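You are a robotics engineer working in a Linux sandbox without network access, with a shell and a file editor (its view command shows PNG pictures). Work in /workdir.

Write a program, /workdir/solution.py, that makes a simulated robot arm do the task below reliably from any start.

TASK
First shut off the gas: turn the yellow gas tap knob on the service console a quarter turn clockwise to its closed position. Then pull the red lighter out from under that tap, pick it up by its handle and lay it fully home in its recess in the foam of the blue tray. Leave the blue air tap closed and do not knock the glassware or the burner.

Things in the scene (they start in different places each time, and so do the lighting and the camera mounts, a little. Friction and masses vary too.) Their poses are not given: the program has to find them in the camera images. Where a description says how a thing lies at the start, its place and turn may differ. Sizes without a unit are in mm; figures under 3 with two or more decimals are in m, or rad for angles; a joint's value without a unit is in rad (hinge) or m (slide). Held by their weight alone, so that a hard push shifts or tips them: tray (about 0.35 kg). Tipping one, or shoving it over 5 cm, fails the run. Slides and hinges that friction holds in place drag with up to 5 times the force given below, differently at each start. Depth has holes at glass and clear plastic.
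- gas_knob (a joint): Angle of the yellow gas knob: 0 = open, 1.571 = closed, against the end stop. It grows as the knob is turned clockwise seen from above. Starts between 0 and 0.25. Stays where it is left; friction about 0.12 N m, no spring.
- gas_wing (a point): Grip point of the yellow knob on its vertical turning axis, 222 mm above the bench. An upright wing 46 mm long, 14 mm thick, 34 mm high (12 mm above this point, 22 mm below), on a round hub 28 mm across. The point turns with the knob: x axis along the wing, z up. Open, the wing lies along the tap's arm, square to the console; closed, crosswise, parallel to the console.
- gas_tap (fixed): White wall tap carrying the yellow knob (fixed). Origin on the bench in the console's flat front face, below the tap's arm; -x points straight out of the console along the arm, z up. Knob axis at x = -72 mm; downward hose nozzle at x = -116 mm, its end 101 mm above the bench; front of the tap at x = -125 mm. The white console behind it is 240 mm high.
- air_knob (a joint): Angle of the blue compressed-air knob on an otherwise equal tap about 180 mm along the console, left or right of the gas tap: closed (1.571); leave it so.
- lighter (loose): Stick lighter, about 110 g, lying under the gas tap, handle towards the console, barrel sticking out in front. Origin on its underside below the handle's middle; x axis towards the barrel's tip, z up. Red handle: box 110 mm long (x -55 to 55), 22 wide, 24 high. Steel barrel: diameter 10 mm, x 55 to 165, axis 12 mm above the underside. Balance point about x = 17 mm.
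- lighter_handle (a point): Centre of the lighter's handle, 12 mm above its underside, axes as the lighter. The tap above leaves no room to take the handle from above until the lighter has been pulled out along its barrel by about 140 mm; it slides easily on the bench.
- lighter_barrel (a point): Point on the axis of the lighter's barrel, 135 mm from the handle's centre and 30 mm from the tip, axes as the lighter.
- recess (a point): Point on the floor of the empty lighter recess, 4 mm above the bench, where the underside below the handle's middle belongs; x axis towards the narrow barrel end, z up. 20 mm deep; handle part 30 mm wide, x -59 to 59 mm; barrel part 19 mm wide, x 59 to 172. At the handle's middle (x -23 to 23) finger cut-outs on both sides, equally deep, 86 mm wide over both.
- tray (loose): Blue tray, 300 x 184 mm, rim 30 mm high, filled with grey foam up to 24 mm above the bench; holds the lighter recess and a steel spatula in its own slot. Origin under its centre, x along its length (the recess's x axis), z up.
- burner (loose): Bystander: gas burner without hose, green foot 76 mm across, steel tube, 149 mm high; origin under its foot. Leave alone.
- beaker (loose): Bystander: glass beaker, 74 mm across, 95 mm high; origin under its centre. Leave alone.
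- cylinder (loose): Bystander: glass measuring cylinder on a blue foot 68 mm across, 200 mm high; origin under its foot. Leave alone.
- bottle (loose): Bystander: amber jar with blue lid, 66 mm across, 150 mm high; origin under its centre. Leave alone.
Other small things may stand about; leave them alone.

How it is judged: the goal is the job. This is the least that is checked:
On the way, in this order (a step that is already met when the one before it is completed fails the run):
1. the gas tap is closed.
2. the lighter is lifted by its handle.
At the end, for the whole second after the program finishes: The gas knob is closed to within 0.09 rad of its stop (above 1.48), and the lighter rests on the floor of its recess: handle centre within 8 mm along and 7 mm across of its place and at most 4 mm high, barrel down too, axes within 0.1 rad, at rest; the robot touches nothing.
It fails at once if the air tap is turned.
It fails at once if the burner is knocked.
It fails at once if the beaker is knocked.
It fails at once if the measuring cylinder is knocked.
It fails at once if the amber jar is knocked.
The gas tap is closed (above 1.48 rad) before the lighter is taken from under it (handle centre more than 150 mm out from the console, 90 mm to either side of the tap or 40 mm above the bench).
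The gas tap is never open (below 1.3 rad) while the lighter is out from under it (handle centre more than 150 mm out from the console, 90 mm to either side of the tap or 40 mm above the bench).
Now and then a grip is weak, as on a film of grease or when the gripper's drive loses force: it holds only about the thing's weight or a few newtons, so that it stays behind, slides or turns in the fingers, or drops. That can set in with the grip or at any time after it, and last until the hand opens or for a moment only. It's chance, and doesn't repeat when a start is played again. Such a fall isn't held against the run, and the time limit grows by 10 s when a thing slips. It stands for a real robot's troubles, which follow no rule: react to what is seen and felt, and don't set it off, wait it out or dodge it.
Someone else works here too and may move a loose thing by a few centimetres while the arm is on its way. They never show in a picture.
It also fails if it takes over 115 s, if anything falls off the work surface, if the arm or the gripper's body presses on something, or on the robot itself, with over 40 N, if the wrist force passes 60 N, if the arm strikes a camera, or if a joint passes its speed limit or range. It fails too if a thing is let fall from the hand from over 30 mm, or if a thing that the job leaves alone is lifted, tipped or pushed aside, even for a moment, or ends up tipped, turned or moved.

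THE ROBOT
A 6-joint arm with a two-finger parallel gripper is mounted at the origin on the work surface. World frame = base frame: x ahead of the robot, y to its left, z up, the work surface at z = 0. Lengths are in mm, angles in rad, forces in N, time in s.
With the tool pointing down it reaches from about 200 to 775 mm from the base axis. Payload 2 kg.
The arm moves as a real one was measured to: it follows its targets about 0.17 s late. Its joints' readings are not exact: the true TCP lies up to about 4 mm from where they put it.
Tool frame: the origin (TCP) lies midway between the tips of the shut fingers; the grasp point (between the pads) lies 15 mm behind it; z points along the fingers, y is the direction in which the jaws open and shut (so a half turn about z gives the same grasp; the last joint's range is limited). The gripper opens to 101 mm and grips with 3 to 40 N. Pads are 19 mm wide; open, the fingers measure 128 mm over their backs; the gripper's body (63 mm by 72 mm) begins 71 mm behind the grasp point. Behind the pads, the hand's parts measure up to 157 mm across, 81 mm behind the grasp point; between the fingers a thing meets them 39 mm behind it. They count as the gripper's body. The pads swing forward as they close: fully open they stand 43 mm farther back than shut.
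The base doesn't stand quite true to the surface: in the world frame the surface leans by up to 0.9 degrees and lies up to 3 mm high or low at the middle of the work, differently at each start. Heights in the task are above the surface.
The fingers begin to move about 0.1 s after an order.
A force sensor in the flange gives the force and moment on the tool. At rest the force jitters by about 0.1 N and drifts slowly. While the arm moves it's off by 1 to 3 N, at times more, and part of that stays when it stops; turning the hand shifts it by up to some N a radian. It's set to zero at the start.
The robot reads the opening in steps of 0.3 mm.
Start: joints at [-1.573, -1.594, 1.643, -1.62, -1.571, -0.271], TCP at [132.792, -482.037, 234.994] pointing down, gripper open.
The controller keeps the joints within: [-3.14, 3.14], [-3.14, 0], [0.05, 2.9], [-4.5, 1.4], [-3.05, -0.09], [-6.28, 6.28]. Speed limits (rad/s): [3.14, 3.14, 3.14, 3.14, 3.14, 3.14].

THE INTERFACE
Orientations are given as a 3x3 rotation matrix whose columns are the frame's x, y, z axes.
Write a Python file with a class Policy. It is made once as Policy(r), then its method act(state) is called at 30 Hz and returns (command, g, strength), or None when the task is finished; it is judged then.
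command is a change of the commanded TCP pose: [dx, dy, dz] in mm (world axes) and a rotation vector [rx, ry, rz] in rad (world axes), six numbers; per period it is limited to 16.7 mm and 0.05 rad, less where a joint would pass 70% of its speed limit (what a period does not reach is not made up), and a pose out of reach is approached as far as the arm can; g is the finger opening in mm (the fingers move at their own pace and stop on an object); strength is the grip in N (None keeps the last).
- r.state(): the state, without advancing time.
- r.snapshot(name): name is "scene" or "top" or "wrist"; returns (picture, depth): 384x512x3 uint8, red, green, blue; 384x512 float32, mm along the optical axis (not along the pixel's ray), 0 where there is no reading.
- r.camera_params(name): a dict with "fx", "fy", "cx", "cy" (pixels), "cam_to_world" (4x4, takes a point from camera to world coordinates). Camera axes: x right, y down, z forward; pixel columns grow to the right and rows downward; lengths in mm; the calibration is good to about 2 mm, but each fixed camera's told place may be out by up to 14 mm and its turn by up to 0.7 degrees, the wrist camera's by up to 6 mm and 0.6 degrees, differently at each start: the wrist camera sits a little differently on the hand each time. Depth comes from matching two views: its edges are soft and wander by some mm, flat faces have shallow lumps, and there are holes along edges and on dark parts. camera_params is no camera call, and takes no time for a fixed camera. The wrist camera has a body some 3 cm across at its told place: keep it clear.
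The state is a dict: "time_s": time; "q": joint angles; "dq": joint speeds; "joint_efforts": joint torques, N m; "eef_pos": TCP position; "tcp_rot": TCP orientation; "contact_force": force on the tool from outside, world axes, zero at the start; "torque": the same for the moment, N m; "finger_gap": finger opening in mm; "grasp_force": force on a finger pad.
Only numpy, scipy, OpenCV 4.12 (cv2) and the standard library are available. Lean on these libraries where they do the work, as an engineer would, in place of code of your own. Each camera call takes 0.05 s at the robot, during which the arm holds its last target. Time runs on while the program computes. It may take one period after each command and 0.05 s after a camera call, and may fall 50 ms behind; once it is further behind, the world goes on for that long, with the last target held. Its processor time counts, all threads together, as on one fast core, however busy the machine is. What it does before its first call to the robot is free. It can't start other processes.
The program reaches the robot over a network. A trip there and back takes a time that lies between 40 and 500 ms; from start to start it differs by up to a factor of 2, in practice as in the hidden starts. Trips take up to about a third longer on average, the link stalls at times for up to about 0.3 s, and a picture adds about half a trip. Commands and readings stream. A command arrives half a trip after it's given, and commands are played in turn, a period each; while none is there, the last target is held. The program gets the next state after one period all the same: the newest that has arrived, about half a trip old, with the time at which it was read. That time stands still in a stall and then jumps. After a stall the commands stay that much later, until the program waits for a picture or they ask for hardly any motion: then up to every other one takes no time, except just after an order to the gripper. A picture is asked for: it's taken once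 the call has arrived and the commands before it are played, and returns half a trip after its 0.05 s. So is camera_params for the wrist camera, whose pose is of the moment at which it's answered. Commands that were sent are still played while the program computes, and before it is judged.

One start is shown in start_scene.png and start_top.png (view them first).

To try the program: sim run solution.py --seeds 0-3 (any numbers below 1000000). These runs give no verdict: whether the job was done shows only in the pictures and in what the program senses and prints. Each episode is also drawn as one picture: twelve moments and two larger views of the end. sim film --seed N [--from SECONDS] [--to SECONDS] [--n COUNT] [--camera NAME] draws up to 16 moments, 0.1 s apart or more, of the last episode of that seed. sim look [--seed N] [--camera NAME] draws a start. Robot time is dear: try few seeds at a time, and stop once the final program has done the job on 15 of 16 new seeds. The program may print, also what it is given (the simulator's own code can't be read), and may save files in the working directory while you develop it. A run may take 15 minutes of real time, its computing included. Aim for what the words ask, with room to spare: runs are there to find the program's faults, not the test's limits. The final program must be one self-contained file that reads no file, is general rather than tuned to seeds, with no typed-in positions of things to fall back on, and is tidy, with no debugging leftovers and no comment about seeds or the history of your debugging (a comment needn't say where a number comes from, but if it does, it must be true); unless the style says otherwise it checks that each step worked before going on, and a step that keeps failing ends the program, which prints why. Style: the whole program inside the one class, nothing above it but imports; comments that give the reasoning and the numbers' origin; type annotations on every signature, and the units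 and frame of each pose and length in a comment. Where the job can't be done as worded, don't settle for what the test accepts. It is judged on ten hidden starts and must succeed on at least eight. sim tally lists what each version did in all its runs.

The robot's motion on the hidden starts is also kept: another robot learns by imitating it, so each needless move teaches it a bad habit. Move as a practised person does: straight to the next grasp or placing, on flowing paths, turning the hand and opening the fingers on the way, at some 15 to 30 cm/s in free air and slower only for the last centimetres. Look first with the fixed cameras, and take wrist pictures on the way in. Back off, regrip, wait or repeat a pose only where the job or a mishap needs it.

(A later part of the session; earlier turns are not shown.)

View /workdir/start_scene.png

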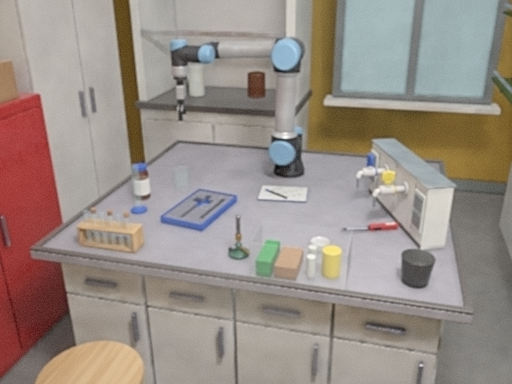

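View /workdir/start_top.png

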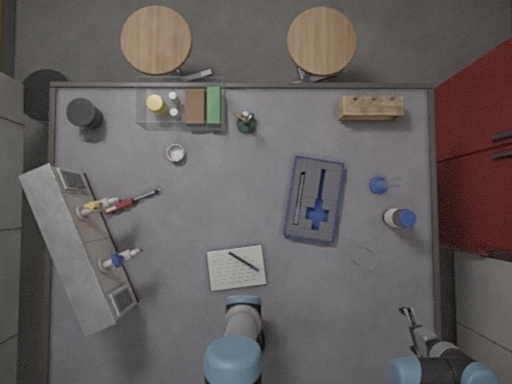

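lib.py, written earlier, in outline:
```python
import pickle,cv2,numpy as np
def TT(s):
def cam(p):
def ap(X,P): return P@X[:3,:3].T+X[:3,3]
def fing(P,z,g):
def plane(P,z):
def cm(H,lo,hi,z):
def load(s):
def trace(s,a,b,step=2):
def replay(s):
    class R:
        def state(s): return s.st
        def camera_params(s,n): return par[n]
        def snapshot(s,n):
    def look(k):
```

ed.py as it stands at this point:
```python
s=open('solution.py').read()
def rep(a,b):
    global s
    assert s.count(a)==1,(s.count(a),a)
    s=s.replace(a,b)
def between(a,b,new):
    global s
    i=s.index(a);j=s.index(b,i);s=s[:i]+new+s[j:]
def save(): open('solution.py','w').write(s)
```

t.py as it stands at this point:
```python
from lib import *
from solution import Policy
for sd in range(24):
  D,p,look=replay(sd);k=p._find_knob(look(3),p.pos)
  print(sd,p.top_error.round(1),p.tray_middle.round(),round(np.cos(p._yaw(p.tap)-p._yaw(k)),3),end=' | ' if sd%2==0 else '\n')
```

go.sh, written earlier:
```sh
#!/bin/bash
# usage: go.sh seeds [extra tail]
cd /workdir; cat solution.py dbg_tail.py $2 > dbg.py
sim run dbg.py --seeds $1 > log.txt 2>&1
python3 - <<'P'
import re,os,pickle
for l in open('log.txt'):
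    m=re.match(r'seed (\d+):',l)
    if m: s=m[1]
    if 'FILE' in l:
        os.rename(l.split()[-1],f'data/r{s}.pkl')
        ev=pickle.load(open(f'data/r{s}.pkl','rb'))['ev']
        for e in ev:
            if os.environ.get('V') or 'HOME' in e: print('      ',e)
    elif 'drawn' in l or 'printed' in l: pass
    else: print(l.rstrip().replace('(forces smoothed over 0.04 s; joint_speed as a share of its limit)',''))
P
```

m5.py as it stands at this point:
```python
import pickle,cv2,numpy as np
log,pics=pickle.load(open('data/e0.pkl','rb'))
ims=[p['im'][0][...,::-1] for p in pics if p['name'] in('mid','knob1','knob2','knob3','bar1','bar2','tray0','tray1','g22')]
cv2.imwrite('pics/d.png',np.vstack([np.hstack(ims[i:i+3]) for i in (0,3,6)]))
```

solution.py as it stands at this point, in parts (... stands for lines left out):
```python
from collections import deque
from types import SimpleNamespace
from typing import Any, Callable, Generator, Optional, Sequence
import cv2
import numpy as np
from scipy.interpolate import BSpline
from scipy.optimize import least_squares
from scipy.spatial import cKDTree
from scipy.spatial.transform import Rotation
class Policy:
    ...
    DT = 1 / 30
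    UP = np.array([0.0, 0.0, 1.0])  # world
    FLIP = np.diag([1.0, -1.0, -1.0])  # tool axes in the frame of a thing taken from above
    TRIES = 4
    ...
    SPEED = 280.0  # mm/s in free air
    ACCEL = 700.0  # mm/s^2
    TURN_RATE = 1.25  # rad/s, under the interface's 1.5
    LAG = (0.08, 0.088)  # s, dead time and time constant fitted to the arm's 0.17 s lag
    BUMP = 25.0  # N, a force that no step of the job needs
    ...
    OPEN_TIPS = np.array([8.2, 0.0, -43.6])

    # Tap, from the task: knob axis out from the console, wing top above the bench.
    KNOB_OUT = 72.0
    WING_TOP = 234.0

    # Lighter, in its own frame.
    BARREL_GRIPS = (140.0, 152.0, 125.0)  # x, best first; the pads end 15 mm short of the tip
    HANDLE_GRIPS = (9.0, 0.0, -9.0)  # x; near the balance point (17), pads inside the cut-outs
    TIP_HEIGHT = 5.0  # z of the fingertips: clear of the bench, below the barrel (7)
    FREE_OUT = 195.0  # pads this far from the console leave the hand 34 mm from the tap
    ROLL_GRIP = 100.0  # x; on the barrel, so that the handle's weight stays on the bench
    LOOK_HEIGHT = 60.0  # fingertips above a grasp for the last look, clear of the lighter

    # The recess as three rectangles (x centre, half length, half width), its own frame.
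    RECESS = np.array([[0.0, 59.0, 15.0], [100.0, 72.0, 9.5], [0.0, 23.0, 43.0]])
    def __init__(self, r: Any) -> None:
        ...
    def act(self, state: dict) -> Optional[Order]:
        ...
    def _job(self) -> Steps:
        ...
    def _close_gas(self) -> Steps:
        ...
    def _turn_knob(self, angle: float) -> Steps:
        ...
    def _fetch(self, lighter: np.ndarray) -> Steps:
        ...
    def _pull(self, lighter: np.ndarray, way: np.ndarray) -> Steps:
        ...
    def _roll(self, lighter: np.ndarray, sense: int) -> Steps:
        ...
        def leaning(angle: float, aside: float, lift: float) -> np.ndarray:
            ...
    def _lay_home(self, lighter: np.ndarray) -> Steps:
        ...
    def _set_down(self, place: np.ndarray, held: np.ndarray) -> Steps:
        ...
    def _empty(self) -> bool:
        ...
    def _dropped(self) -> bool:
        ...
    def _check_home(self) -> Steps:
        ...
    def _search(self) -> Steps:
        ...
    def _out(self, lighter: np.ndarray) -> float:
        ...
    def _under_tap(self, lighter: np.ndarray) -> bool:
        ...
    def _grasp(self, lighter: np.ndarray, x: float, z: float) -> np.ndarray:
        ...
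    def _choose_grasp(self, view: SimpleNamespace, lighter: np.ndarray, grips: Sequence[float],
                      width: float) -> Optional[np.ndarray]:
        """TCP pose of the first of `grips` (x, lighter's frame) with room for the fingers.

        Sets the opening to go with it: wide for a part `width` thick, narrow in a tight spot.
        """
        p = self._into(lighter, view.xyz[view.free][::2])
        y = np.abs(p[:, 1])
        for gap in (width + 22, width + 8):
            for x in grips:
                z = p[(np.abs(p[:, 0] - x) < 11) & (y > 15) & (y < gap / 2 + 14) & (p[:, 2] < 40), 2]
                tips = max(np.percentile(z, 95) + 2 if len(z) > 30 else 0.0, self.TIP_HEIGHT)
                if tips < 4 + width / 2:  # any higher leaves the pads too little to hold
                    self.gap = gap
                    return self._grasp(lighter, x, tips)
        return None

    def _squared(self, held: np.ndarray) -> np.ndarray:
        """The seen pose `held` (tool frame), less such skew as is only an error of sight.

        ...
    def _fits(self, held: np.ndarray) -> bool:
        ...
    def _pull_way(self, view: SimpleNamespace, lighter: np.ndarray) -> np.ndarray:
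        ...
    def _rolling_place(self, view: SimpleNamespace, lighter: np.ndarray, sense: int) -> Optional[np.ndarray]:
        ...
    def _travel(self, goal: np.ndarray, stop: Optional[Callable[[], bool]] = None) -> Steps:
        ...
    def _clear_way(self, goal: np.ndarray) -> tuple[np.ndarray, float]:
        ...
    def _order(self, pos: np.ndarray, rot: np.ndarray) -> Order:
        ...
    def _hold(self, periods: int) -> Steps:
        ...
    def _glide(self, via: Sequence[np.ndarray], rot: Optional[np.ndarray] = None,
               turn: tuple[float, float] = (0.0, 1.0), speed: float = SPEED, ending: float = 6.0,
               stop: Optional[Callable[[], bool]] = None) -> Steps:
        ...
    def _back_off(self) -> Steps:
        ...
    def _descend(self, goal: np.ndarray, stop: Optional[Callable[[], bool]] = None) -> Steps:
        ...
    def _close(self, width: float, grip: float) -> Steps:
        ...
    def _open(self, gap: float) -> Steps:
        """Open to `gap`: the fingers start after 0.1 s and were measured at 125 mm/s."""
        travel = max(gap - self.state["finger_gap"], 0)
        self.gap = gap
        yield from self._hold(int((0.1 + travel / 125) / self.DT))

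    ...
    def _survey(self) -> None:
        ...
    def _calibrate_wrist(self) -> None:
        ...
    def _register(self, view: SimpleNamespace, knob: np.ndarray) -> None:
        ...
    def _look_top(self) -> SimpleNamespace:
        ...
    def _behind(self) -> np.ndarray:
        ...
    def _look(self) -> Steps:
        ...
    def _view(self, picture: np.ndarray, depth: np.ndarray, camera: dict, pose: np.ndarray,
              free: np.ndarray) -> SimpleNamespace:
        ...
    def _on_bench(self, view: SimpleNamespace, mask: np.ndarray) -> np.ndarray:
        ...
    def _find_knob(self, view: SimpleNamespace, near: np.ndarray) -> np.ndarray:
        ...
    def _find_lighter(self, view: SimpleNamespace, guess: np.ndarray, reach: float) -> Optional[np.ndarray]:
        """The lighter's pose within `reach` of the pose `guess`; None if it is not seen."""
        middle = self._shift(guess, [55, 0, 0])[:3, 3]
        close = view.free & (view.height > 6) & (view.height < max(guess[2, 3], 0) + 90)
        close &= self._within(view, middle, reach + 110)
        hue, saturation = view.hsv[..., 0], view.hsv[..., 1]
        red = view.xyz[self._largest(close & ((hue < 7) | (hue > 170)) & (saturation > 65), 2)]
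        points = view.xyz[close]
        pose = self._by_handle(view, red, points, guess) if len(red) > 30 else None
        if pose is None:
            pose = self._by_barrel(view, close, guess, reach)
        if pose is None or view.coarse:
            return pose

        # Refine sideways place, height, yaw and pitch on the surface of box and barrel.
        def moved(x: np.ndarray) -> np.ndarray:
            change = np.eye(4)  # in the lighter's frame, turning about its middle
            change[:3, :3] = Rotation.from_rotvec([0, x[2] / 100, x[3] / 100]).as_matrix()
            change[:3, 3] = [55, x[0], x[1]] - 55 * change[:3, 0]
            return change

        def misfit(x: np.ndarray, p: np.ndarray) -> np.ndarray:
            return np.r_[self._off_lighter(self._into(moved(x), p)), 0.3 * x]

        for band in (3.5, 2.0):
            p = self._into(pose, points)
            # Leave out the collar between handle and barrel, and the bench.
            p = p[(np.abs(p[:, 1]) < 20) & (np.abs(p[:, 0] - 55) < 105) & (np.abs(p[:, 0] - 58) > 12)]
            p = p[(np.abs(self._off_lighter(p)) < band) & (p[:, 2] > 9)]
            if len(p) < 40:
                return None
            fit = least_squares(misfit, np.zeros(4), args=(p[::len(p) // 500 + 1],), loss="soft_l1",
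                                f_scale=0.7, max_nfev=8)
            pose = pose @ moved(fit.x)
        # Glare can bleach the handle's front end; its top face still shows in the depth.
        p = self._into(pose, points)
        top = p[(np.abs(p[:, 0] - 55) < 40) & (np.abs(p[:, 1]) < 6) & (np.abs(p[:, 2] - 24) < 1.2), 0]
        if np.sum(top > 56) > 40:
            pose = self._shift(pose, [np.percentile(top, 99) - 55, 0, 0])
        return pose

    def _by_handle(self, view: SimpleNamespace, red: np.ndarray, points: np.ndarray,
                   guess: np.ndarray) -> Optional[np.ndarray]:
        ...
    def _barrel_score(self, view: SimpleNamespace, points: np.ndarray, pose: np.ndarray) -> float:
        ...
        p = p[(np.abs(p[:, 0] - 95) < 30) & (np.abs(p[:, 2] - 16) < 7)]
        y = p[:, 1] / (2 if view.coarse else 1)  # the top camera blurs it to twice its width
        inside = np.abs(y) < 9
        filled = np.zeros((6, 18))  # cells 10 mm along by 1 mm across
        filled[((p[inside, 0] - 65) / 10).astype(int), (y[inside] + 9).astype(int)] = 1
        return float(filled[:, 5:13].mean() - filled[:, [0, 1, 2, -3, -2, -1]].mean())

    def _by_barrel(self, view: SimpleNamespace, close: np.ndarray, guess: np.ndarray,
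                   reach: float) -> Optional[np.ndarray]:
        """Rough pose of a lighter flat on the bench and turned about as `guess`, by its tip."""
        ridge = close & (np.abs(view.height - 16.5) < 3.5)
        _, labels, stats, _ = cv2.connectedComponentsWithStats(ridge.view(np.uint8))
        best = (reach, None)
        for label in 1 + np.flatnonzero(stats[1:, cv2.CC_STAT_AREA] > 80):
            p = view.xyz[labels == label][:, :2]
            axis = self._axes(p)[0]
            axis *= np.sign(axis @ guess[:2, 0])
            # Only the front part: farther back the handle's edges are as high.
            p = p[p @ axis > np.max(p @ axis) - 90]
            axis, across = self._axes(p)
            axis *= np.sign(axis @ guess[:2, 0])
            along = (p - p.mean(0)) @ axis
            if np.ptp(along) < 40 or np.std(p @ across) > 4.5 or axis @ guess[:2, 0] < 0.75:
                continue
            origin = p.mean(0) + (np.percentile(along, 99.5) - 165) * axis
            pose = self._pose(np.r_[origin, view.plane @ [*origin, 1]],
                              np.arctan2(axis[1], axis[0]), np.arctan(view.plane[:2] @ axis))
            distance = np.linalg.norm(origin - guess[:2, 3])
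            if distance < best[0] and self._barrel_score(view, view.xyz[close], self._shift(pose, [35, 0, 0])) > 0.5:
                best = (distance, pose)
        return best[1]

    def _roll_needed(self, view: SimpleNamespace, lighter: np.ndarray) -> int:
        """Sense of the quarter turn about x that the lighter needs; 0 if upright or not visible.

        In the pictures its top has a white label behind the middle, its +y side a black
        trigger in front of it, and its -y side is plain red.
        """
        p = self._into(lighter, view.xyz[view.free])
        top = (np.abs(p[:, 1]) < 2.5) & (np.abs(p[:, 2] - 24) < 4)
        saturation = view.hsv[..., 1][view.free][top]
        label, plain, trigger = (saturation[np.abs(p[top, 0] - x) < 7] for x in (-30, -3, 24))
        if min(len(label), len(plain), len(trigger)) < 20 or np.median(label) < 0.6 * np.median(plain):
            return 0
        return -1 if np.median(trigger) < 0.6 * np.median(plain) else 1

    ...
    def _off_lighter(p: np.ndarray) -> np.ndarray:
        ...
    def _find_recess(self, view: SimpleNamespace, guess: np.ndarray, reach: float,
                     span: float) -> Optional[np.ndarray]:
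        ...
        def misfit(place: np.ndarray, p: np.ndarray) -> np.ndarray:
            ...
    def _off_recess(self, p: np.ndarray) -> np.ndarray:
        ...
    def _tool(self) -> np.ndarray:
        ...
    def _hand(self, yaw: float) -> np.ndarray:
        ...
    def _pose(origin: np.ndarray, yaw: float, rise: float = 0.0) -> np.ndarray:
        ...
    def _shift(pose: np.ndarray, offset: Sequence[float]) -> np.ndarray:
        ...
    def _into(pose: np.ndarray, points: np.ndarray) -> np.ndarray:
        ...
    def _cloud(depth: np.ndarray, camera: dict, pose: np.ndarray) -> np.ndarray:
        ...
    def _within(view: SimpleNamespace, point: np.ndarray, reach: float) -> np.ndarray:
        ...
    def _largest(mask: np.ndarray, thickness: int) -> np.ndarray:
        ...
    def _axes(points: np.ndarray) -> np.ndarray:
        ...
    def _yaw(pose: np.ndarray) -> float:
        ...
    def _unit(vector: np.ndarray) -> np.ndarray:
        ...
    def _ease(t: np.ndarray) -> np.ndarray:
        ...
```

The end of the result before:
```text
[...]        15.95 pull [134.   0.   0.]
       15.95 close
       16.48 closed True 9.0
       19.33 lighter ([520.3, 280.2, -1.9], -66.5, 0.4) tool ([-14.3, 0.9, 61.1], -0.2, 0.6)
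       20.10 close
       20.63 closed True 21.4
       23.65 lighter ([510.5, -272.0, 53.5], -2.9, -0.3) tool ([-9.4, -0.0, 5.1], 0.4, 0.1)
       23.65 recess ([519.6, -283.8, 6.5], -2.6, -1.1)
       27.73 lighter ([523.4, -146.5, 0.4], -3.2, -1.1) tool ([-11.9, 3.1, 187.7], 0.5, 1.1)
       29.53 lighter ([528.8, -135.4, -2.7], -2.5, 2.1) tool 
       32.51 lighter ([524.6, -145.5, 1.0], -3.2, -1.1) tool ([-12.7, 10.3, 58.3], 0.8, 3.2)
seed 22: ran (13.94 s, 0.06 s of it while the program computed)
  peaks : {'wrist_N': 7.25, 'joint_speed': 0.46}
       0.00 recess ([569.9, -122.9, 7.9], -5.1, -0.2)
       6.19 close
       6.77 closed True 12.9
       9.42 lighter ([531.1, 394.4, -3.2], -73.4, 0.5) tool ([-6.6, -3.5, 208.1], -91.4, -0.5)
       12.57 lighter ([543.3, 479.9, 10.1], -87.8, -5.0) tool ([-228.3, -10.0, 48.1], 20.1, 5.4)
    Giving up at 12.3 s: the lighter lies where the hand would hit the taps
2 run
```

```bash
cd /workdir; export OMP_NUM_THREADS=1; python3 - <<'E'
from lib import *
out=[]
for sd,k in((21,4),(22,4),(21,-1)):
    D,p,look=replay(sd);v=look(k%len(D['pic']));im=D['pic'][k]['im'][0][...,::-1]
    out.append(np.vstack([im,cm(v.height,-5,35,v.free)]))
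cv2.imwrite('pics/d.png',np.hstack(out))
trace(21,32.4,33.5,2)
E
sim film --seed 21 --from 32.9 --to 33.3 --n 4 --camera wrist
```

View /workdir/pics/d.png

```text
32.58 [3.9 1.8 1.3] [ 531.7 -137.5   56.5] yaw -2.5 -2.5 F [-1.7 -1.2 -0.3] T [-0.02  0.04  0.01] gap 44.1/44 gf 0.0
32.64 [9.7 4.6 3.3] [ 525.8 -140.2   54.4] yaw -2.5 -2.7 F [-1.6 -1.2 -0.5] T [-0.03  0.05 -0.  ] gap 44.1/44 gf 0.0
32.71 [16.7  7.8  7.6] [ 518.9 -143.5   50. ] yaw -2.5 -3.0 F [-1.8 -1.3 -0.7] T [-0.03  0.04  0.01] gap 44.1/44 gf 0.0
32.77 [19.4  9.1 12.9] [ 515.8 -144.9   44.6] yaw -2.5 -3.2 F [-1.1 -1.2 -1.1] T [-0.02  0.03 -0.  ] gap 44.1/44 gf 0.0
32.83 [18.3  8.6 19.7] [ 515.7 -145.    37.5] yaw -2.5 -3.2 F [-1.4 -0.8 -0.8] T [ 0.01 -0.    0.01] gap 44.1/44 gf 0.0
32.91 [14.9  7.  26.9] [ 515.7 -145.    29.1] yaw -2.6 -3.2 F [-1.3 -1.2 -0.9] T [ 0.02  0.01 -0.  ] gap 44.1/44 gf 0.0
32.98 [10.1  4.7 31. ] [ 515.7 -145.    22.6] yaw -2.8 -3.2 F [-1.4 -1.7 -1.5] T [-0.05  0.02 -0.03] gap 44.1/44 gf 0.0
33.04 [ 5.7  2.5 32.3] [ 515.7 -145.    17.6] yaw -3.0 -3.2 F [-0.6 -0.6 -0.5] T [-0.07  0.02  0.  ] gap 44.1/44 gf 0.0
33.11 [ 3.   1.2 30.9] [ 515.7 -145.    13.8] yaw -3.1 -3.2 F [-1.9 -0.8 -0.9] T [-0.06 -0.03  0.03] gap 44.1/44 gf 0.0
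33.17 [ 1.5  0.5 27.3] [ 515.7 -145.    10.9] yaw -3.2 -3.2 F [-1.7 -0.7 -1.4] T [-0.05 -0.04  0.01] gap 44.1/44 gf 0.0
33.24 [ 0.7  0.2 22.6] [ 515.7 -145.     8.6] yaw -3.2 -3.2 F [-1.6 -2.4 -0.1] T [-0.05 -0.04 -0.02] gap 44.1/44 gf 0.0
picture: /workdir/pics/part_3_21.png
```

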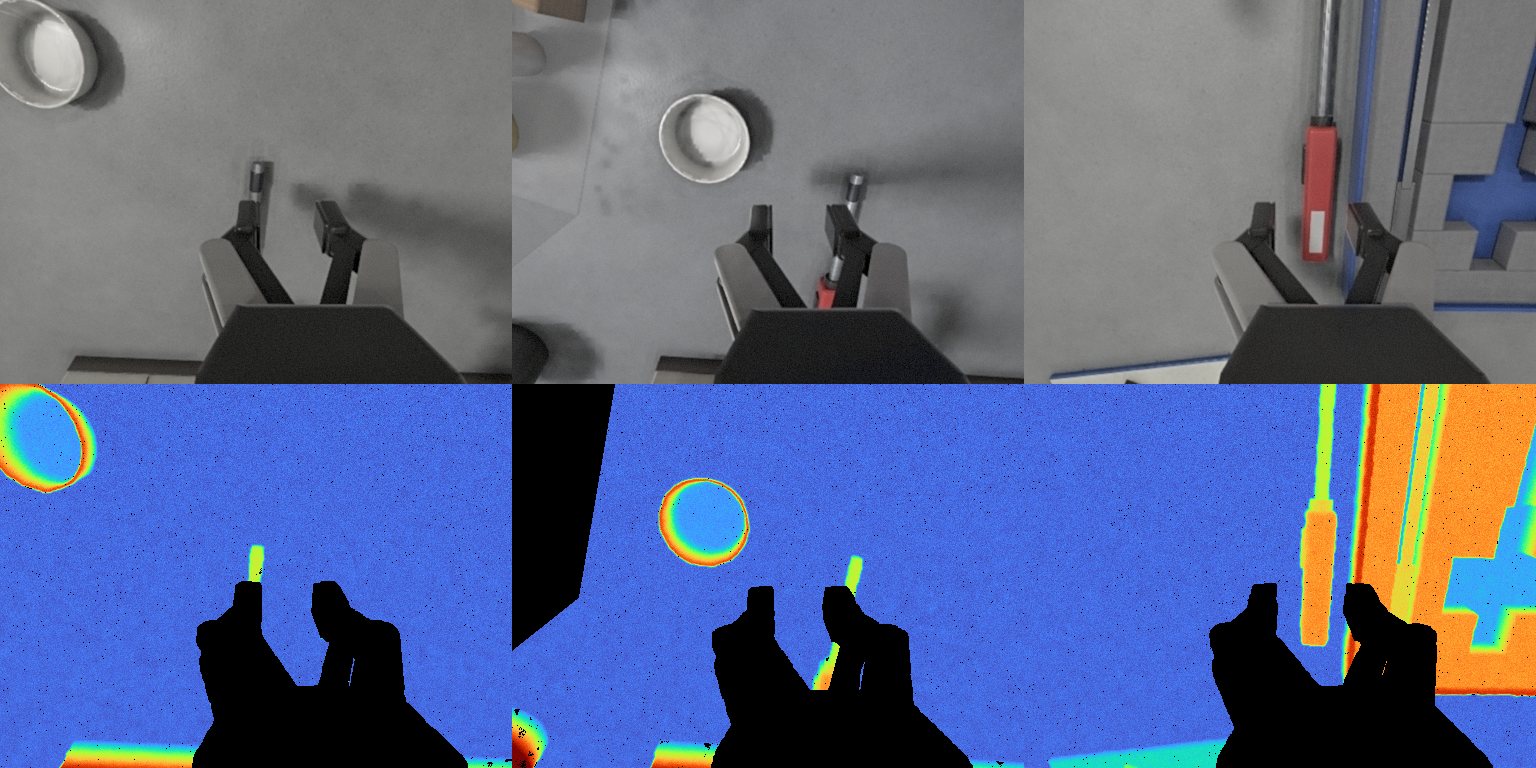

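```bash
cd /workdir; export OMP_NUM_THREADS=1 OPENBLAS_NUM_THREADS=1; cat > p14.py <<'E'
from ed import *
rep('''        if pose is None:
            pose = self._by_barrel(view, close, guess, reach)
        if pose is None or view.coarse:
            return pose
''','''        if view.coarse:
            return pose
        if pose is None:
            return self._by_barrel(view, close, guess, reach)
''')
between("    def _by_barrel(","    def _roll_needed",'''    def _by_barrel(self, view: SimpleNamespace, close: np.ndarray, guess: np.ndarray,
                   reach: float) -> Optional[np.ndarray]:
        """Pose of a lighter flat on the bench and turned about as `guess`, found by its tip."""
        ridge = close & (np.abs(view.height - 16.5) < 3.5)
        _, labels, stats, _ = cv2.connectedComponentsWithStats(ridge.view(np.uint8))
        points = view.xyz[view.free & self._within(view, guess[:3, 3], reach + 200)]
        best = (reach, None)
        for label in 1 + np.flatnonzero(stats[1:, cv2.CC_STAT_AREA] > 80):
            p = view.xyz[labels == label][:, :2]
            axis = guess[:2, 0]
            # Only the front part: farther back the handle's edges are as high.
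            p = p[p @ axis > np.max(p @ axis) - 80]
            if len(p) < 80:
                continue
            if np.ptp(p @ axis) > 35:  # a stub that peeps out past a finger shows no direction
                axis = self._axes(p)[0] * np.sign(self._axes(p)[0] @ axis)
            if np.std(p @ [-axis[1], axis[0]]) > 4.5 or axis @ guess[:2, 0] < 0.75:
                continue
            origin = p.mean(0) + (np.percentile((p - p.mean(0)) @ axis, 99.5) - 165) * axis
            pose = self._pose(np.r_[origin, view.plane @ [*origin, 1]],
                              np.arctan2(axis[1], axis[0]), np.arctan(view.plane[:2] @ axis))
            # A true tip has bare bench in sight ahead of it and nothing tall beside it.
            x, y, z = self._into(pose, points).T
            ahead = z[(np.abs(x - 178) < 8) & (np.abs(y) < 5)]
            beside = z[(np.abs(x - 155) < 10) & (np.abs(np.abs(y) - 11) < 3)]
            distance = np.linalg.norm(origin - guess[:2, 3])
            if distance < best[0] and np.sum(ahead < 11) > 40 and np.sum(beside > 12) < 15:
                best = (distance, pose)
        return best[1]

''')
between("        y = np.abs(p[:, 1])\n        for gap in","                    self.gap = gap",'''        for gap in (width + 22, width + 8):
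            for x in grips:
                tips = self.TIP_HEIGHT
                for side in (-1, 1):
                    lane = p[(side * p[:, 1] > 16) & (side * p[:, 1] < gap / 2 + 14) & (p[:, 2] < 60)]
                    z = lane[np.abs(lane[:, 0] - x) < 11, 2]
                    if len(z) < 8 * (gap / 2 - 2):  # largely hidden by a finger: judge by what lies ahead
                        z = lane[np.abs(lane[:, 0] - x - 20) < 31, 2]
                    if len(z) > 6:  # the very highest readings may be noise
                        tips = max(tips, np.sort(z)[-6] + 2)
                if tips < 4 + width / 2:  # any higher leaves the pads too little to hold
''')
rep("BARREL_GRIPS = (140.0, 152.0, 125.0)","BARREL_GRIPS = (140.0, 152.0)")
rep("HANDLE_GRIPS = (9.0, 0.0, -9.0)","HANDLE_GRIPS = (9.0, 3.0)")
rep("        # Refine sideways","        # Refine sideways") 
save()
E
python3 p14.py; cat > t.py <<'E'
from lib import *
for sd in range(24):
  D,p,look=replay(sd);o=[]
  for k,g,reach in D['fl']:
    v=look(k);L=p._find_lighter(v,g,reach)
    if L is None: o.append((k,None));continue
    if not hasattr(v,'tool') or k<4: 
        if k==3:L3=L
        continue
    rel=np.linalg.inv(v.tool)@L
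    if not 50<rel[2,3]<80: continue
    ut=p._under_tap(L);G=p._choose_grasp(v,L,*((p.BARREL_GRIPS,10.) if ut else (p.HANDLE_GRIPS,22.)))
    o.append((k,'B' if ut else 'H',None if G is None else (np.linalg.inv(L)@G)[[0,2],3].round(1).tolist(),p.gap)+((d(np.linalg.inv(L3)@L),) if k==4 else ()))
  print(sd,o)
E
python3 t.py
```

```text
0 [(4, 'B', [140.0, 5.0], 32.0, ([-5.2, -2.8, -1.9], 0.21, -0.68)), (5, 'H', [9.0, 5.0], 44.0), (7, 'H', [9.0, 5.0], 44.0), (9, 'H', [9.0, 6.6], 44.0)]
1 [(4, 'B', [140.0, 5.0], 32.0, ([-3.5, -2.3, -0.0], -0.02, -0.32)), (5, 'H', [9.0, 5.0], 44.0), (7, 'H', [9.0, 10.8], 44.0)]
2 [(4, 'B', [140.0, 5.0], 32.0, ([-2.3, -2.9, -6.7], 0.22, 0.37)), (5, 'H', [9.0, 5.0], 44.0), (7, 'H', [9.0, 6.4], 44.0)]
3 [(4, 'B', [140.0, 5.0], 32.0, ([-4.7, -2.0, -5.7], 0.13, -0.49)), (5, 'H', [9.0, 5.0], 44.0), (7, 'H', [9.0, 5.1], 44.0)]
4 [(4, 'B', [140.0, 5.0], 32.0, ([-3.8, -2.6, 0.0], 0.09, -0.45)), (5, 'H', [9.0, 5.0], 44.0), (7, 'H', [9.0, 6.8], 44.0)]
5 [(5, 'B', [140.0, 5.0], 32.0), (6, 'B', [140.0, 5.0], 32.0), (7, 'H', [9.0, 5.0], 44.0), (10, 'H', [9.0, 5.0], 44.0), (12, 'H', [9.0, 8.4], 44.0)]
6 [(5, 'B', [140.0, 5.0], 32.0), (6, 'B', [140.0, 5.0], 32.0), (7, 'H', [9.0, 5.0], 44.0), (10, 'H', [9.0, 5.0], 44.0), (12, 'H', [9.0, 5.4], 44.0)]
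7 [(4, 'B', [140.0, 5.0], 32.0, ([-3.0, -4.6, -1.2], 0.47, -0.37)), (5, 'H', [9.0, 5.0], 44.0), (9, 'H', [9.0, 7.4], 44.0)]
8 [(4, 'B', [140.0, 5.0], 32.0, ([-0.6, -1.7, -0.3], -0.2, 0.24)), (5, 'H', [9.0, 5.0], 44.0), (7, 'H', [9.0, 5.9], 44.0)]
9 [(4, 'B', [140.0, 5.0], 32.0, ([-1.9, -0.3, -1.5], 0.05, 0.47)), (5, 'H', [9.0, 5.0], 44.0), (7, 'H', [9.0, 7.6], 44.0)]
10 [(4, 'B', [140.0, 5.0], 32.0, ([-3.7, -2.2, -1.1], 0.2, -0.32)), (5, 'H', [9.0, 5.0], 44.0), (9, 'H', [9.0, 10.4], 44.0)]
11 [(4, 'B', [140.0, 5.0], 32.0, ([-0.7, -3.6, -0.8], -0.15, 0.33)), (5, 'H', [9.0, 5.0], 44.0), (8, 'H', [9.0, 6.2], 44.0), (9, 'H', [9.0, 6.0], 44.0), (11, 'H', [9.0, 9.0], 44.0)]
12 [(4, 'B', [140.0, 5.0], 32.0, ([-3.6, -1.0, -0.8], -0.28, -0.38)), (5, 'H', [9.0, 5.0], 44.0), (7, 'H', [9.0, 5.0], 44.0), (9, 'H', [9.0, 7.6], 44.0)]
13 [(4, 'B', [140.0, 5.0], 32.0, ([-0.4, -1.2, -1.6], 0.02, 0.58)), (5, 'H', [9.0, 5.0], 44.0), (7, 'H', [9.0, 5.7], 44.0), (8, 'H', [9.0, 5.6], 44.0), (9, 'H', [9.0, 5.0], 44.0)]
14 [(4, 'B', [140.0, 5.0], 32.0, ([-4.1, -1.2, -0.5], 0.32, -0.13)), (5, 'H', [9.0, 5.0], 44.0), (7, 'H', [9.0, 8.7], 44.0), (9, 'H', [9.0, 9.2], 44.0)]
15 [(4, 'B', [140.0, 5.0], 32.0, ([-5.1, -4.1, 0.3], 0.11, -0.79)), (5, 'H', [9.0, 5.0], 44.0), (7, 'H', [9.0, 5.0], 44.0), (9, 'H', [9.0, 8.4], 44.0)]
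16 [(4, 'B', [140.0, 5.0], 32.0, ([-1.4, -3.6, -1.1], 0.44, 0.13)), (5, 'H', [9.0, 5.0], 44.0), (7, 'H', [9.0, 5.0], 44.0), (9, 'H', [9.0, 7.0], 44.0)]
17 [(4, 'B', [140.0, 5.0], 32.0, ([-1.0, -2.6, -1.2], 0.29, 0.21)), (5, 'H', [9.0, 5.0], 44.0), (7, 'H', [9.0, 5.0], 44.0), (9, 'H', [9.0, 9.9], 44.0)]
18 [(4, 'B', [140.0, 5.0], 32.0, ([-1.8, -1.6, -1.1], 0.1, -0.02)), (5, 'H', [9.0, 5.0], 44.0), (7, 'H', [9.0, 5.0], 44.0), (9, 'H', [9.0, 6.1], 44.0)]
19 [(4, 'B', [140.0, 5.0], 32.0, ([-1.8, 1.0, -2.2], -0.1, 0.33)), (5, 'H', [9.0, 5.0], 44.0), (6, 'H', [9.0, 5.0], 44.0), (8, 'H', [9.0, 6.1], 44.0)]
20 [(4, 'B', [140.0, 5.0], 32.0, ([-5.3, -2.3, 0.1], 0.01, -0.51)), (5, 'H', [9.0, 5.0], 44.0), (7, 'H', [9.0, 5.4], 44.0), (8, 'H', [9.0, 5.8], 44.0), (9, 'H', [9.0, 5.0], 44.0), (11, 'H', [9.0, 5.9], 44.0)]
21 [(4, 'B', [140.0, 5.0], 32.0, ([-0.6, -17.1, -0.7], 5.73, 0.29)), (6, 'B', [140.0, 5.0], 32.0), (7, 'H', [9.0, 5.0], 44.0), (11, 'H', None, 44.0)]
22 [(4, 'B', [140.0, 5.0], 32.0, ([-0.6, -15.8, -0.9], 5.73, 0.25))]
23 [(4, 'B', [140.0, 5.0], 32.0, ([-2.8, -3.9, 0.2], 0.69, -0.29)), (5, 'H', [9.0, 5.0], 44.0), (7, 'H', [9.0, 8.0], 44.0)]
```

```bash
cd /workdir; V=1 ./go.sh 21-22 inj4.py | grep -vE "knob| way"
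```

```text
seed 21: stopped at 31.37 s: the force at the wrist passed 60 N (31.37 s, 0.07 s of it while the program computed)
  peaks : {'wrist_N': 61.98, 'joint_speed': 0.47}
       0.00 recess ([536.8, -268.3, 20.8], -2.5, -0.2)
       6.05 close
       6.61 closed True 12.9
       9.19 lighter ([471.3, 400.9, -2.0], -66.7, 0.1) tool ([9.6, -3.0, 208.9], -87.9, -0.1)
       12.27 lighter ([456.0, 393.6, -2.8], -61.0, 0.4) tool ([-147.9, -19.0, 62.8], 0.0, -0.3)
       13.14 pull [134.   0.   0.]
       13.14 close
       13.71 closed True 9.0
       16.59 lighter ([520.6, 278.9, -1.9], -61.5, 0.4) tool ([-13.4, -0.8, 61.4], 0.6, 0.0)
       17.36 close
       17.89 closed True 21.4
       20.91 lighter ([510.1, -272.0, 53.6], -2.9, -0.4) tool ([-9.5, -0.1, 5.0], 0.3, 0.2)
       20.91 recess ([519.4, -283.9, 6.5], -2.6, -1.1)
       24.99 lighter ([523.5, -146.6, 0.4], -2.8, -1.1) tool ([-11.6, 3.2, 187.7], 0.2, 1.1)
       26.79 lighter ([531.5, -134.4, -1.7], -4.8, -0.3) tool 
       29.77 lighter ([524.5, -145.6, 1.2], -2.9, -1.0) tool ([-15.0, 11.7, 59.2], -2.0, 0.7)
seed 22: stopped at 31.74 s: the force at the wrist passed 60 N (31.74 s, 0.06 s of it while the program computed)
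  peaks : {'wrist_N': 61.21, 'joint_speed': 0.54}
       0.00 recess ([569.9, -122.9, 7.9], -5.1, -0.2)
       6.19 close
       6.77 closed True 12.9
       9.42 lighter ([531.1, 394.4, -3.2], -73.4, 0.5) tool ([-6.6, -3.5, 208.1], -91.4, -0.5)
       12.57 lighter ([515.8, 390.5, -4.2], -67.7, 0.7) tool ([-156.1, 49.5, 62.9], 0.0, -0.3)
       13.67 pull [134.   0.   0.]
       13.67 close
       14.23 closed True 9.0
       17.12 lighter ([568.2, 269.8, -3.1], -68.6, 0.6) tool ([-12.9, -2.6, 61.3], 0.9, 0.1)
       17.88 close
       18.42 closed True 21.4
       20.88 lighter ([561.4, -113.4, 52.2], -5.0, -0.2) tool ([-9.7, 0.2, 5.3], -0.1, 0.0)
       20.88 recess ([574.0, -123.4, 2.8], -4.4, -0.4)
       25.03 lighter ([583.6, 15.0, -2.5], -4.5, -0.5) tool ([-10.8, 2.2, 190.7], 0.0, 0.5)
       26.97 lighter ([588.8, 23.1, -3.0], -5.0, -0.7) tool 
       30.10 lighter ([584.5, 15.6, -1.9], -4.5, -0.4) tool ([-12.7, 7.9, 61.1], -0.5, -0.3)
2 run
```

```bash
cd /workdir; export OMP_NUM_THREADS=1; python3 - <<'E'
from lib import *
for sd in (21,22):
    D,p,look=replay(sd);k,g,r=D['fl'][-1];v=look(k);L=p._find_lighter(v,g,r)
    for a in((p.HANDLE_GRIPS,22.),(p.BARREL_GRIPS,10.)):
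        G=p._choose_grasp(v,L,*a);print(None if G is None else d(np.linalg.inv(L)@G),p.gap)
    q=p._into(L,v.xyz[v.free]);print(q[:,0].max())
    for x in(9,60,100,120,140):
        m=(abs(q[:,0]-x)<10)&(q[:,2]>20)&(q[:,1]<-14);print(x,q[m,1].max() if m.any() else None)
trace(21,30.4,31.5,3)
E
```

```text
None 101.0
([152.0, 0.0, 5.0], -0.0, 0.0) 32.0
146.18021976610487
9 -25.72900054410111
60 -25.392488873379182
100 -24.88272051547317
120 -24.70541825344915
140 -25.019425967784613
None 101.0
([152.0, 0.0, 5.0], 0.0, -0.0) 32.0
143.14202819545096
9 -26.453727807421885
60 -26.462807677124154
100 -26.52888048496115
120 -26.270090172311853
140 -26.483109374304803
30.47 [-51.    6.6   3.8] [ 634.3 -147.6   52.6] yaw -3.7 -2.9 F [-2.5 -0.5 -0.2] T [-0.03 -0.06  0.03] gap 32.0/32 gf 0.0
30.57 [-51.1   6.6   4.6] [ 648.9 -149.5   51. ] yaw -3.3 -2.9 F [-2.3 -0.2 -0.9] T [-0.04 -0.09  0.04] gap 32.0/32 gf 0.0
30.67 [-51.    6.6   5.8] [ 663.4 -151.5   48.7] yaw -3.0 -2.9 F [-2.1  0.3 -0.5] T [-0.03 -0.1   0.04] gap 32.0/32 gf 0.0
30.77 [-47.2   6.1   7.8] [ 674.2 -152.9   45.5] yaw -2.9 -2.9 F [-1.8 -1.   0.4] T [-0.04 -0.08  0.01] gap 32.0/32 gf 0.0
30.87 [-34.7   4.5  13.3] [ 676.4 -153.2   38.6] yaw -2.9 -2.9 F [-3.3 -0.7 -0.6] T [-0.03 -0.08  0.03] gap 32.0/32 gf 0.0
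30.97 [-20.4   2.6  23.5] [ 676.4 -153.2   26.4] yaw -2.9 -2.9 F [-2.6 -0.8 -0.6] T [-0.06 -0.12 -0.  ] gap 32.0/32 gf 0.0
31.07 [-8.7  1.  29.6] [ 676.4 -153.2   17.3] yaw -2.9 -2.9 F [-2.  -1.  -1.2] T [-0.05 -0.17  0.  ] gap 32.0/32 gf 0.0
31.17 [-2.8  0.3 29.9] [ 676.4 -153.2   11.2] yaw -2.9 -2.9 F [-1.3 -1.2 -0.2] T [-0.05 -0.14  0.01] gap 32.0/32 gf 0.0
31.27 [-0.9  0.1 24.5] [ 676.4 -153.2    7.1] yaw -2.9 -2.9 F [-3.  -0.5 -0.5] T [-0.04 -0.09  0.02] gap 32.0/32 gf 0.0
```

```bash
cd /workdir; export OMP_NUM_THREADS=1 OPENBLAS_NUM_THREADS=1; cat > p15.py <<'E'
from ed import *
between("                    z = lane[np.abs(lane[:, 0] - x) < 11, 2]","                if tips < 4",'''                    # Ground that is hidden or out of the picture is judged by the nearest in sight.
                    along = np.abs(lane[:, 0] - x)
                    nearest = np.argsort(along)[:max(np.sum(along < 11), int(5 * gap))]
                    # The very highest readings may be noise.
                    tips = max(tips, np.sort(lane[nearest, 2])[-6] + 2) if len(nearest) > 6 else np.inf
''')
save()
E
python3 p15.py; python3 t.py | sed 's/, (\[[^)]*)//' ; V=1 ./go.sh 21-22 inj4.py | grep -vE "knob| way" | grep -vE "^ +(.|1.)\.[0-9]+ "
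```

```text
0 [(4, 'B', [140.0, 5.0], 32.0), (5, 'H', [9.0, 5.0], 44.0), (7, 'H', [9.0, 5.0], 44.0), (9, 'H', [9.0, 6.6], 44.0)]
1 [(4, 'B', [140.0, 5.0], 32.0), (5, 'H', [9.0, 5.0], 44.0), (7, 'H', [9.0, 10.8], 44.0)]
2 [(4, 'B', [140.0, 5.0], 32.0), (5, 'H', [9.0, 5.0], 44.0), (7, 'H', [9.0, 6.4], 44.0)]
3 [(4, 'B', [140.0, 5.0], 32.0), (5, 'H', [9.0, 5.0], 44.0), (7, 'H', [9.0, 5.1], 44.0)]
4 [(4, 'B', [140.0, 5.0], 32.0), (5, 'H', [9.0, 5.0], 44.0), (7, 'H', [9.0, 6.8], 44.0)]
5 [(5, 'B', [140.0, 5.0], 32.0), (6, 'B', [140.0, 5.0], 32.0), (7, 'H', [9.0, 5.0], 44.0), (10, 'H', [9.0, 5.0], 44.0), (12, 'H', [9.0, 8.4], 44.0)]
6 [(5, 'B', [140.0, 5.0], 32.0), (6, 'B', [140.0, 5.0], 32.0), (7, 'H', [9.0, 5.0], 44.0), (10, 'H', [9.0, 5.0], 44.0), (12, 'H', [9.0, 5.4], 44.0)]
7 [(4, 'B', [140.0, 5.0], 32.0), (5, 'H', [9.0, 5.0], 44.0), (9, 'H', [9.0, 9.1], 44.0)]
8 [(4, 'B', [140.0, 5.0], 32.0), (5, 'H', [9.0, 5.0], 44.0), (7, 'H', [9.0, 5.9], 44.0)]
9 [(4, 'B', [140.0, 5.0], 32.0), (5, 'H', [9.0, 5.0], 44.0), (7, 'H', [9.0, 7.6], 44.0)]
10 [(4, 'B', [140.0, 5.0], 32.0), (5, 'H', [9.0, 5.0], 44.0), (9, 'H', [9.0, 10.4], 44.0)]
11 [(4, 'B', [140.0, 5.0], 32.0), (5, 'H', [9.0, 5.0], 44.0), (8, 'H', [9.0, 6.2], 44.0), (9, 'H', [9.0, 6.0], 44.0), (11, 'H', [9.0, 9.0], 44.0)]
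12 [(4, 'B', [140.0, 5.0], 32.0), (5, 'H', [9.0, 5.0], 44.0), (7, 'H', [9.0, 5.0], 44.0), (9, 'H', [9.0, 7.6], 44.0)]
13 [(4, 'B', [140.0, 5.0], 32.0), (5, 'H', [9.0, 5.0], 44.0), (7, 'H', [9.0, 5.7], 44.0), (8, 'H', [9.0, 5.6], 44.0), (9, 'H', [9.0, 5.0], 44.0)]
14 [(4, 'B', [140.0, 5.0], 32.0), (5, 'H', [9.0, 5.0], 44.0), (7, 'H', [9.0, 8.7], 44.0), (9, 'H', [9.0, 9.2], 44.0)]
15 [(4, 'B', [140.0, 5.0], 32.0), (5, 'H', [9.0, 5.0], 44.0), (7, 'H', [9.0, 5.0], 44.0), (9, 'H', [9.0, 8.4], 44.0)]
16 [(4, 'B', [140.0, 5.0], 32.0), (5, 'H', [9.0, 5.0], 44.0), (7, 'H', [9.0, 5.0], 44.0), (9, 'H', [9.0, 7.0], 44.0)]
17 [(4, 'B', [140.0, 5.0], 32.0), (5, 'H', [9.0, 5.0], 44.0), (7, 'H', [9.0, 5.0], 44.0), (9, 'H', [9.0, 9.9], 44.0)]
18 [(4, 'B', [140.0, 5.0], 32.0), (5, 'H', [9.0, 5.0], 44.0), (7, 'H', [9.0, 5.0], 44.0), (9, 'H', [9.0, 10.8], 44.0)]
19 [(4, 'B', [140.0, 5.0], 32.0), (5, 'H', [9.0, 5.0], 44.0), (6, 'H', [9.0, 5.0], 44.0), (8, 'H', [9.0, 6.1], 44.0)]
20 [(4, 'B', [140.0, 5.0], 32.0), (5, 'H', [9.0, 5.0], 44.0), (7, 'H', [9.0, 5.4], 44.0), (8, 'H', [9.0, 5.8], 44.0), (9, 'H', [9.0, 5.0], 44.0), (11, 'H', [9.0, 5.9], 44.0)]
21 [(4, 'B', [140.0, 5.0], 32.0), (5, 'H', [9.0, 5.0], 44.0), (9, 'H', None, 44.0)]
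22 [(4, 'B', [140.0, 5.0], 32.0), (5, 'H', [9.0, 5.0], 44.0), (9, 'H', None, 44.0)]
23 [(4, 'B', [140.0, 5.0], 32.0), (5, 'H', [9.0, 5.0], 44.0), (7, 'H', [9.0, 8.0], 44.0)]
seed 21: ran (40.75 s, 0.06 s of it while the program computed)
  peaks : {'wrist_N': 5.8, 'joint_speed': 0.47}
       20.91 lighter ([510.3, -272.7, 53.4], -2.4, -0.3) tool ([-9.4, 0.7, 5.2], -0.1, 0.1)
       20.91 recess ([519.6, -283.9, 6.5], -2.6, -1.1)
       24.99 lighter ([522.9, -145.7, 0.5], -3.2, -1.2) tool ([-12.4, 2.3, 187.6], 0.6, 1.2)
       26.79 lighter ([530.8, -133.5, -0.9], -4.5, -2.0) tool 
       29.76 lighter ([524.1, -145.1, 1.3], -3.0, -1.1) tool ([-14.8, 12.1, 60.0], -1.5, -0.9)
       31.32 pull [ 0. 30.  0.]
       31.32 close
       31.76 closed True 9.0
       34.11 lighter ([526.0, -118.6, 0.7], -2.6, -1.1) tool ([-10.1, 3.5, 61.2], -0.4, 0.0)
       34.88 close
       35.41 closed True 21.4
       37.12 lighter ([506.0, -281.8, 57.2], -2.6, -1.1) tool ([-8.8, 0.2, 5.0], 0.0, 0.0)
       37.12 recess ([519.2, -283.9, 6.4], -2.0, -1.1)
       39.38 lighter ([518.1, -284.5, 6.1], -1.8, -1.3) tool ([-10.0, 0.6, 73.6], -0.1, 1.3)
       39.38 recess ([518.7, -284.0, 6.1], -2.2, -1.2)
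       39.38 HOME True ([-0.6, -0.5, -0.0], 0.3, -0.2)
    Done at 39.4 s: gas closed, lighter home.
seed 22: ran (41.09 s, 0.08 s of it while the program computed)
  peaks : {'wrist_N': 7.4, 'joint_speed': 0.54}
       20.90 lighter ([561.1, -112.5, 52.2], -5.3, -0.2) tool ([-9.8, -0.4, 5.3], 0.2, 0.0)
       20.90 recess ([573.8, -123.4, 2.8], -4.4, -0.4)
       25.02 lighter ([583.5, 14.7, -2.5], -4.7, -0.4) tool ([-10.8, 2.4, 190.7], 0.3, 0.4)
       26.95 lighter ([588.8, 22.8, -3.7], -4.6, 0.2) tool 
       30.08 lighter ([584.0, 15.2, -2.1], -4.6, -0.3) tool ([-13.2, 7.9, 60.4], -0.0, 0.5)
       31.68 pull [ 0. 30.  0.]
       31.68 close
       32.12 closed True 9.0
       34.43 lighter ([586.0, 41.5, -2.4], -3.9, -0.4) tool ([-11.3, 3.7, 61.4], -0.8, 0.1)
       35.20 close
       35.73 closed True 21.4
       37.45 lighter ([560.1, -119.7, 51.2], -4.9, -0.5) tool ([-8.4, -1.1, 7.4], 0.5, 0.1)
       37.45 recess ([574.0, -123.4, 2.7], -3.9, -0.4)
       39.72 lighter ([573.3, -124.3, 2.3], -3.7, -0.5) tool ([-9.2, 0.6, 73.6], -0.3, 0.5)
       39.72 recess ([573.4, -123.7, 2.4], -4.1, -0.5)
       39.72 HOME True ([-0.1, -0.6, -0.1], 0.4, -0.1)
    Done at 39.7 s: gas closed, lighter home.
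2 run
```

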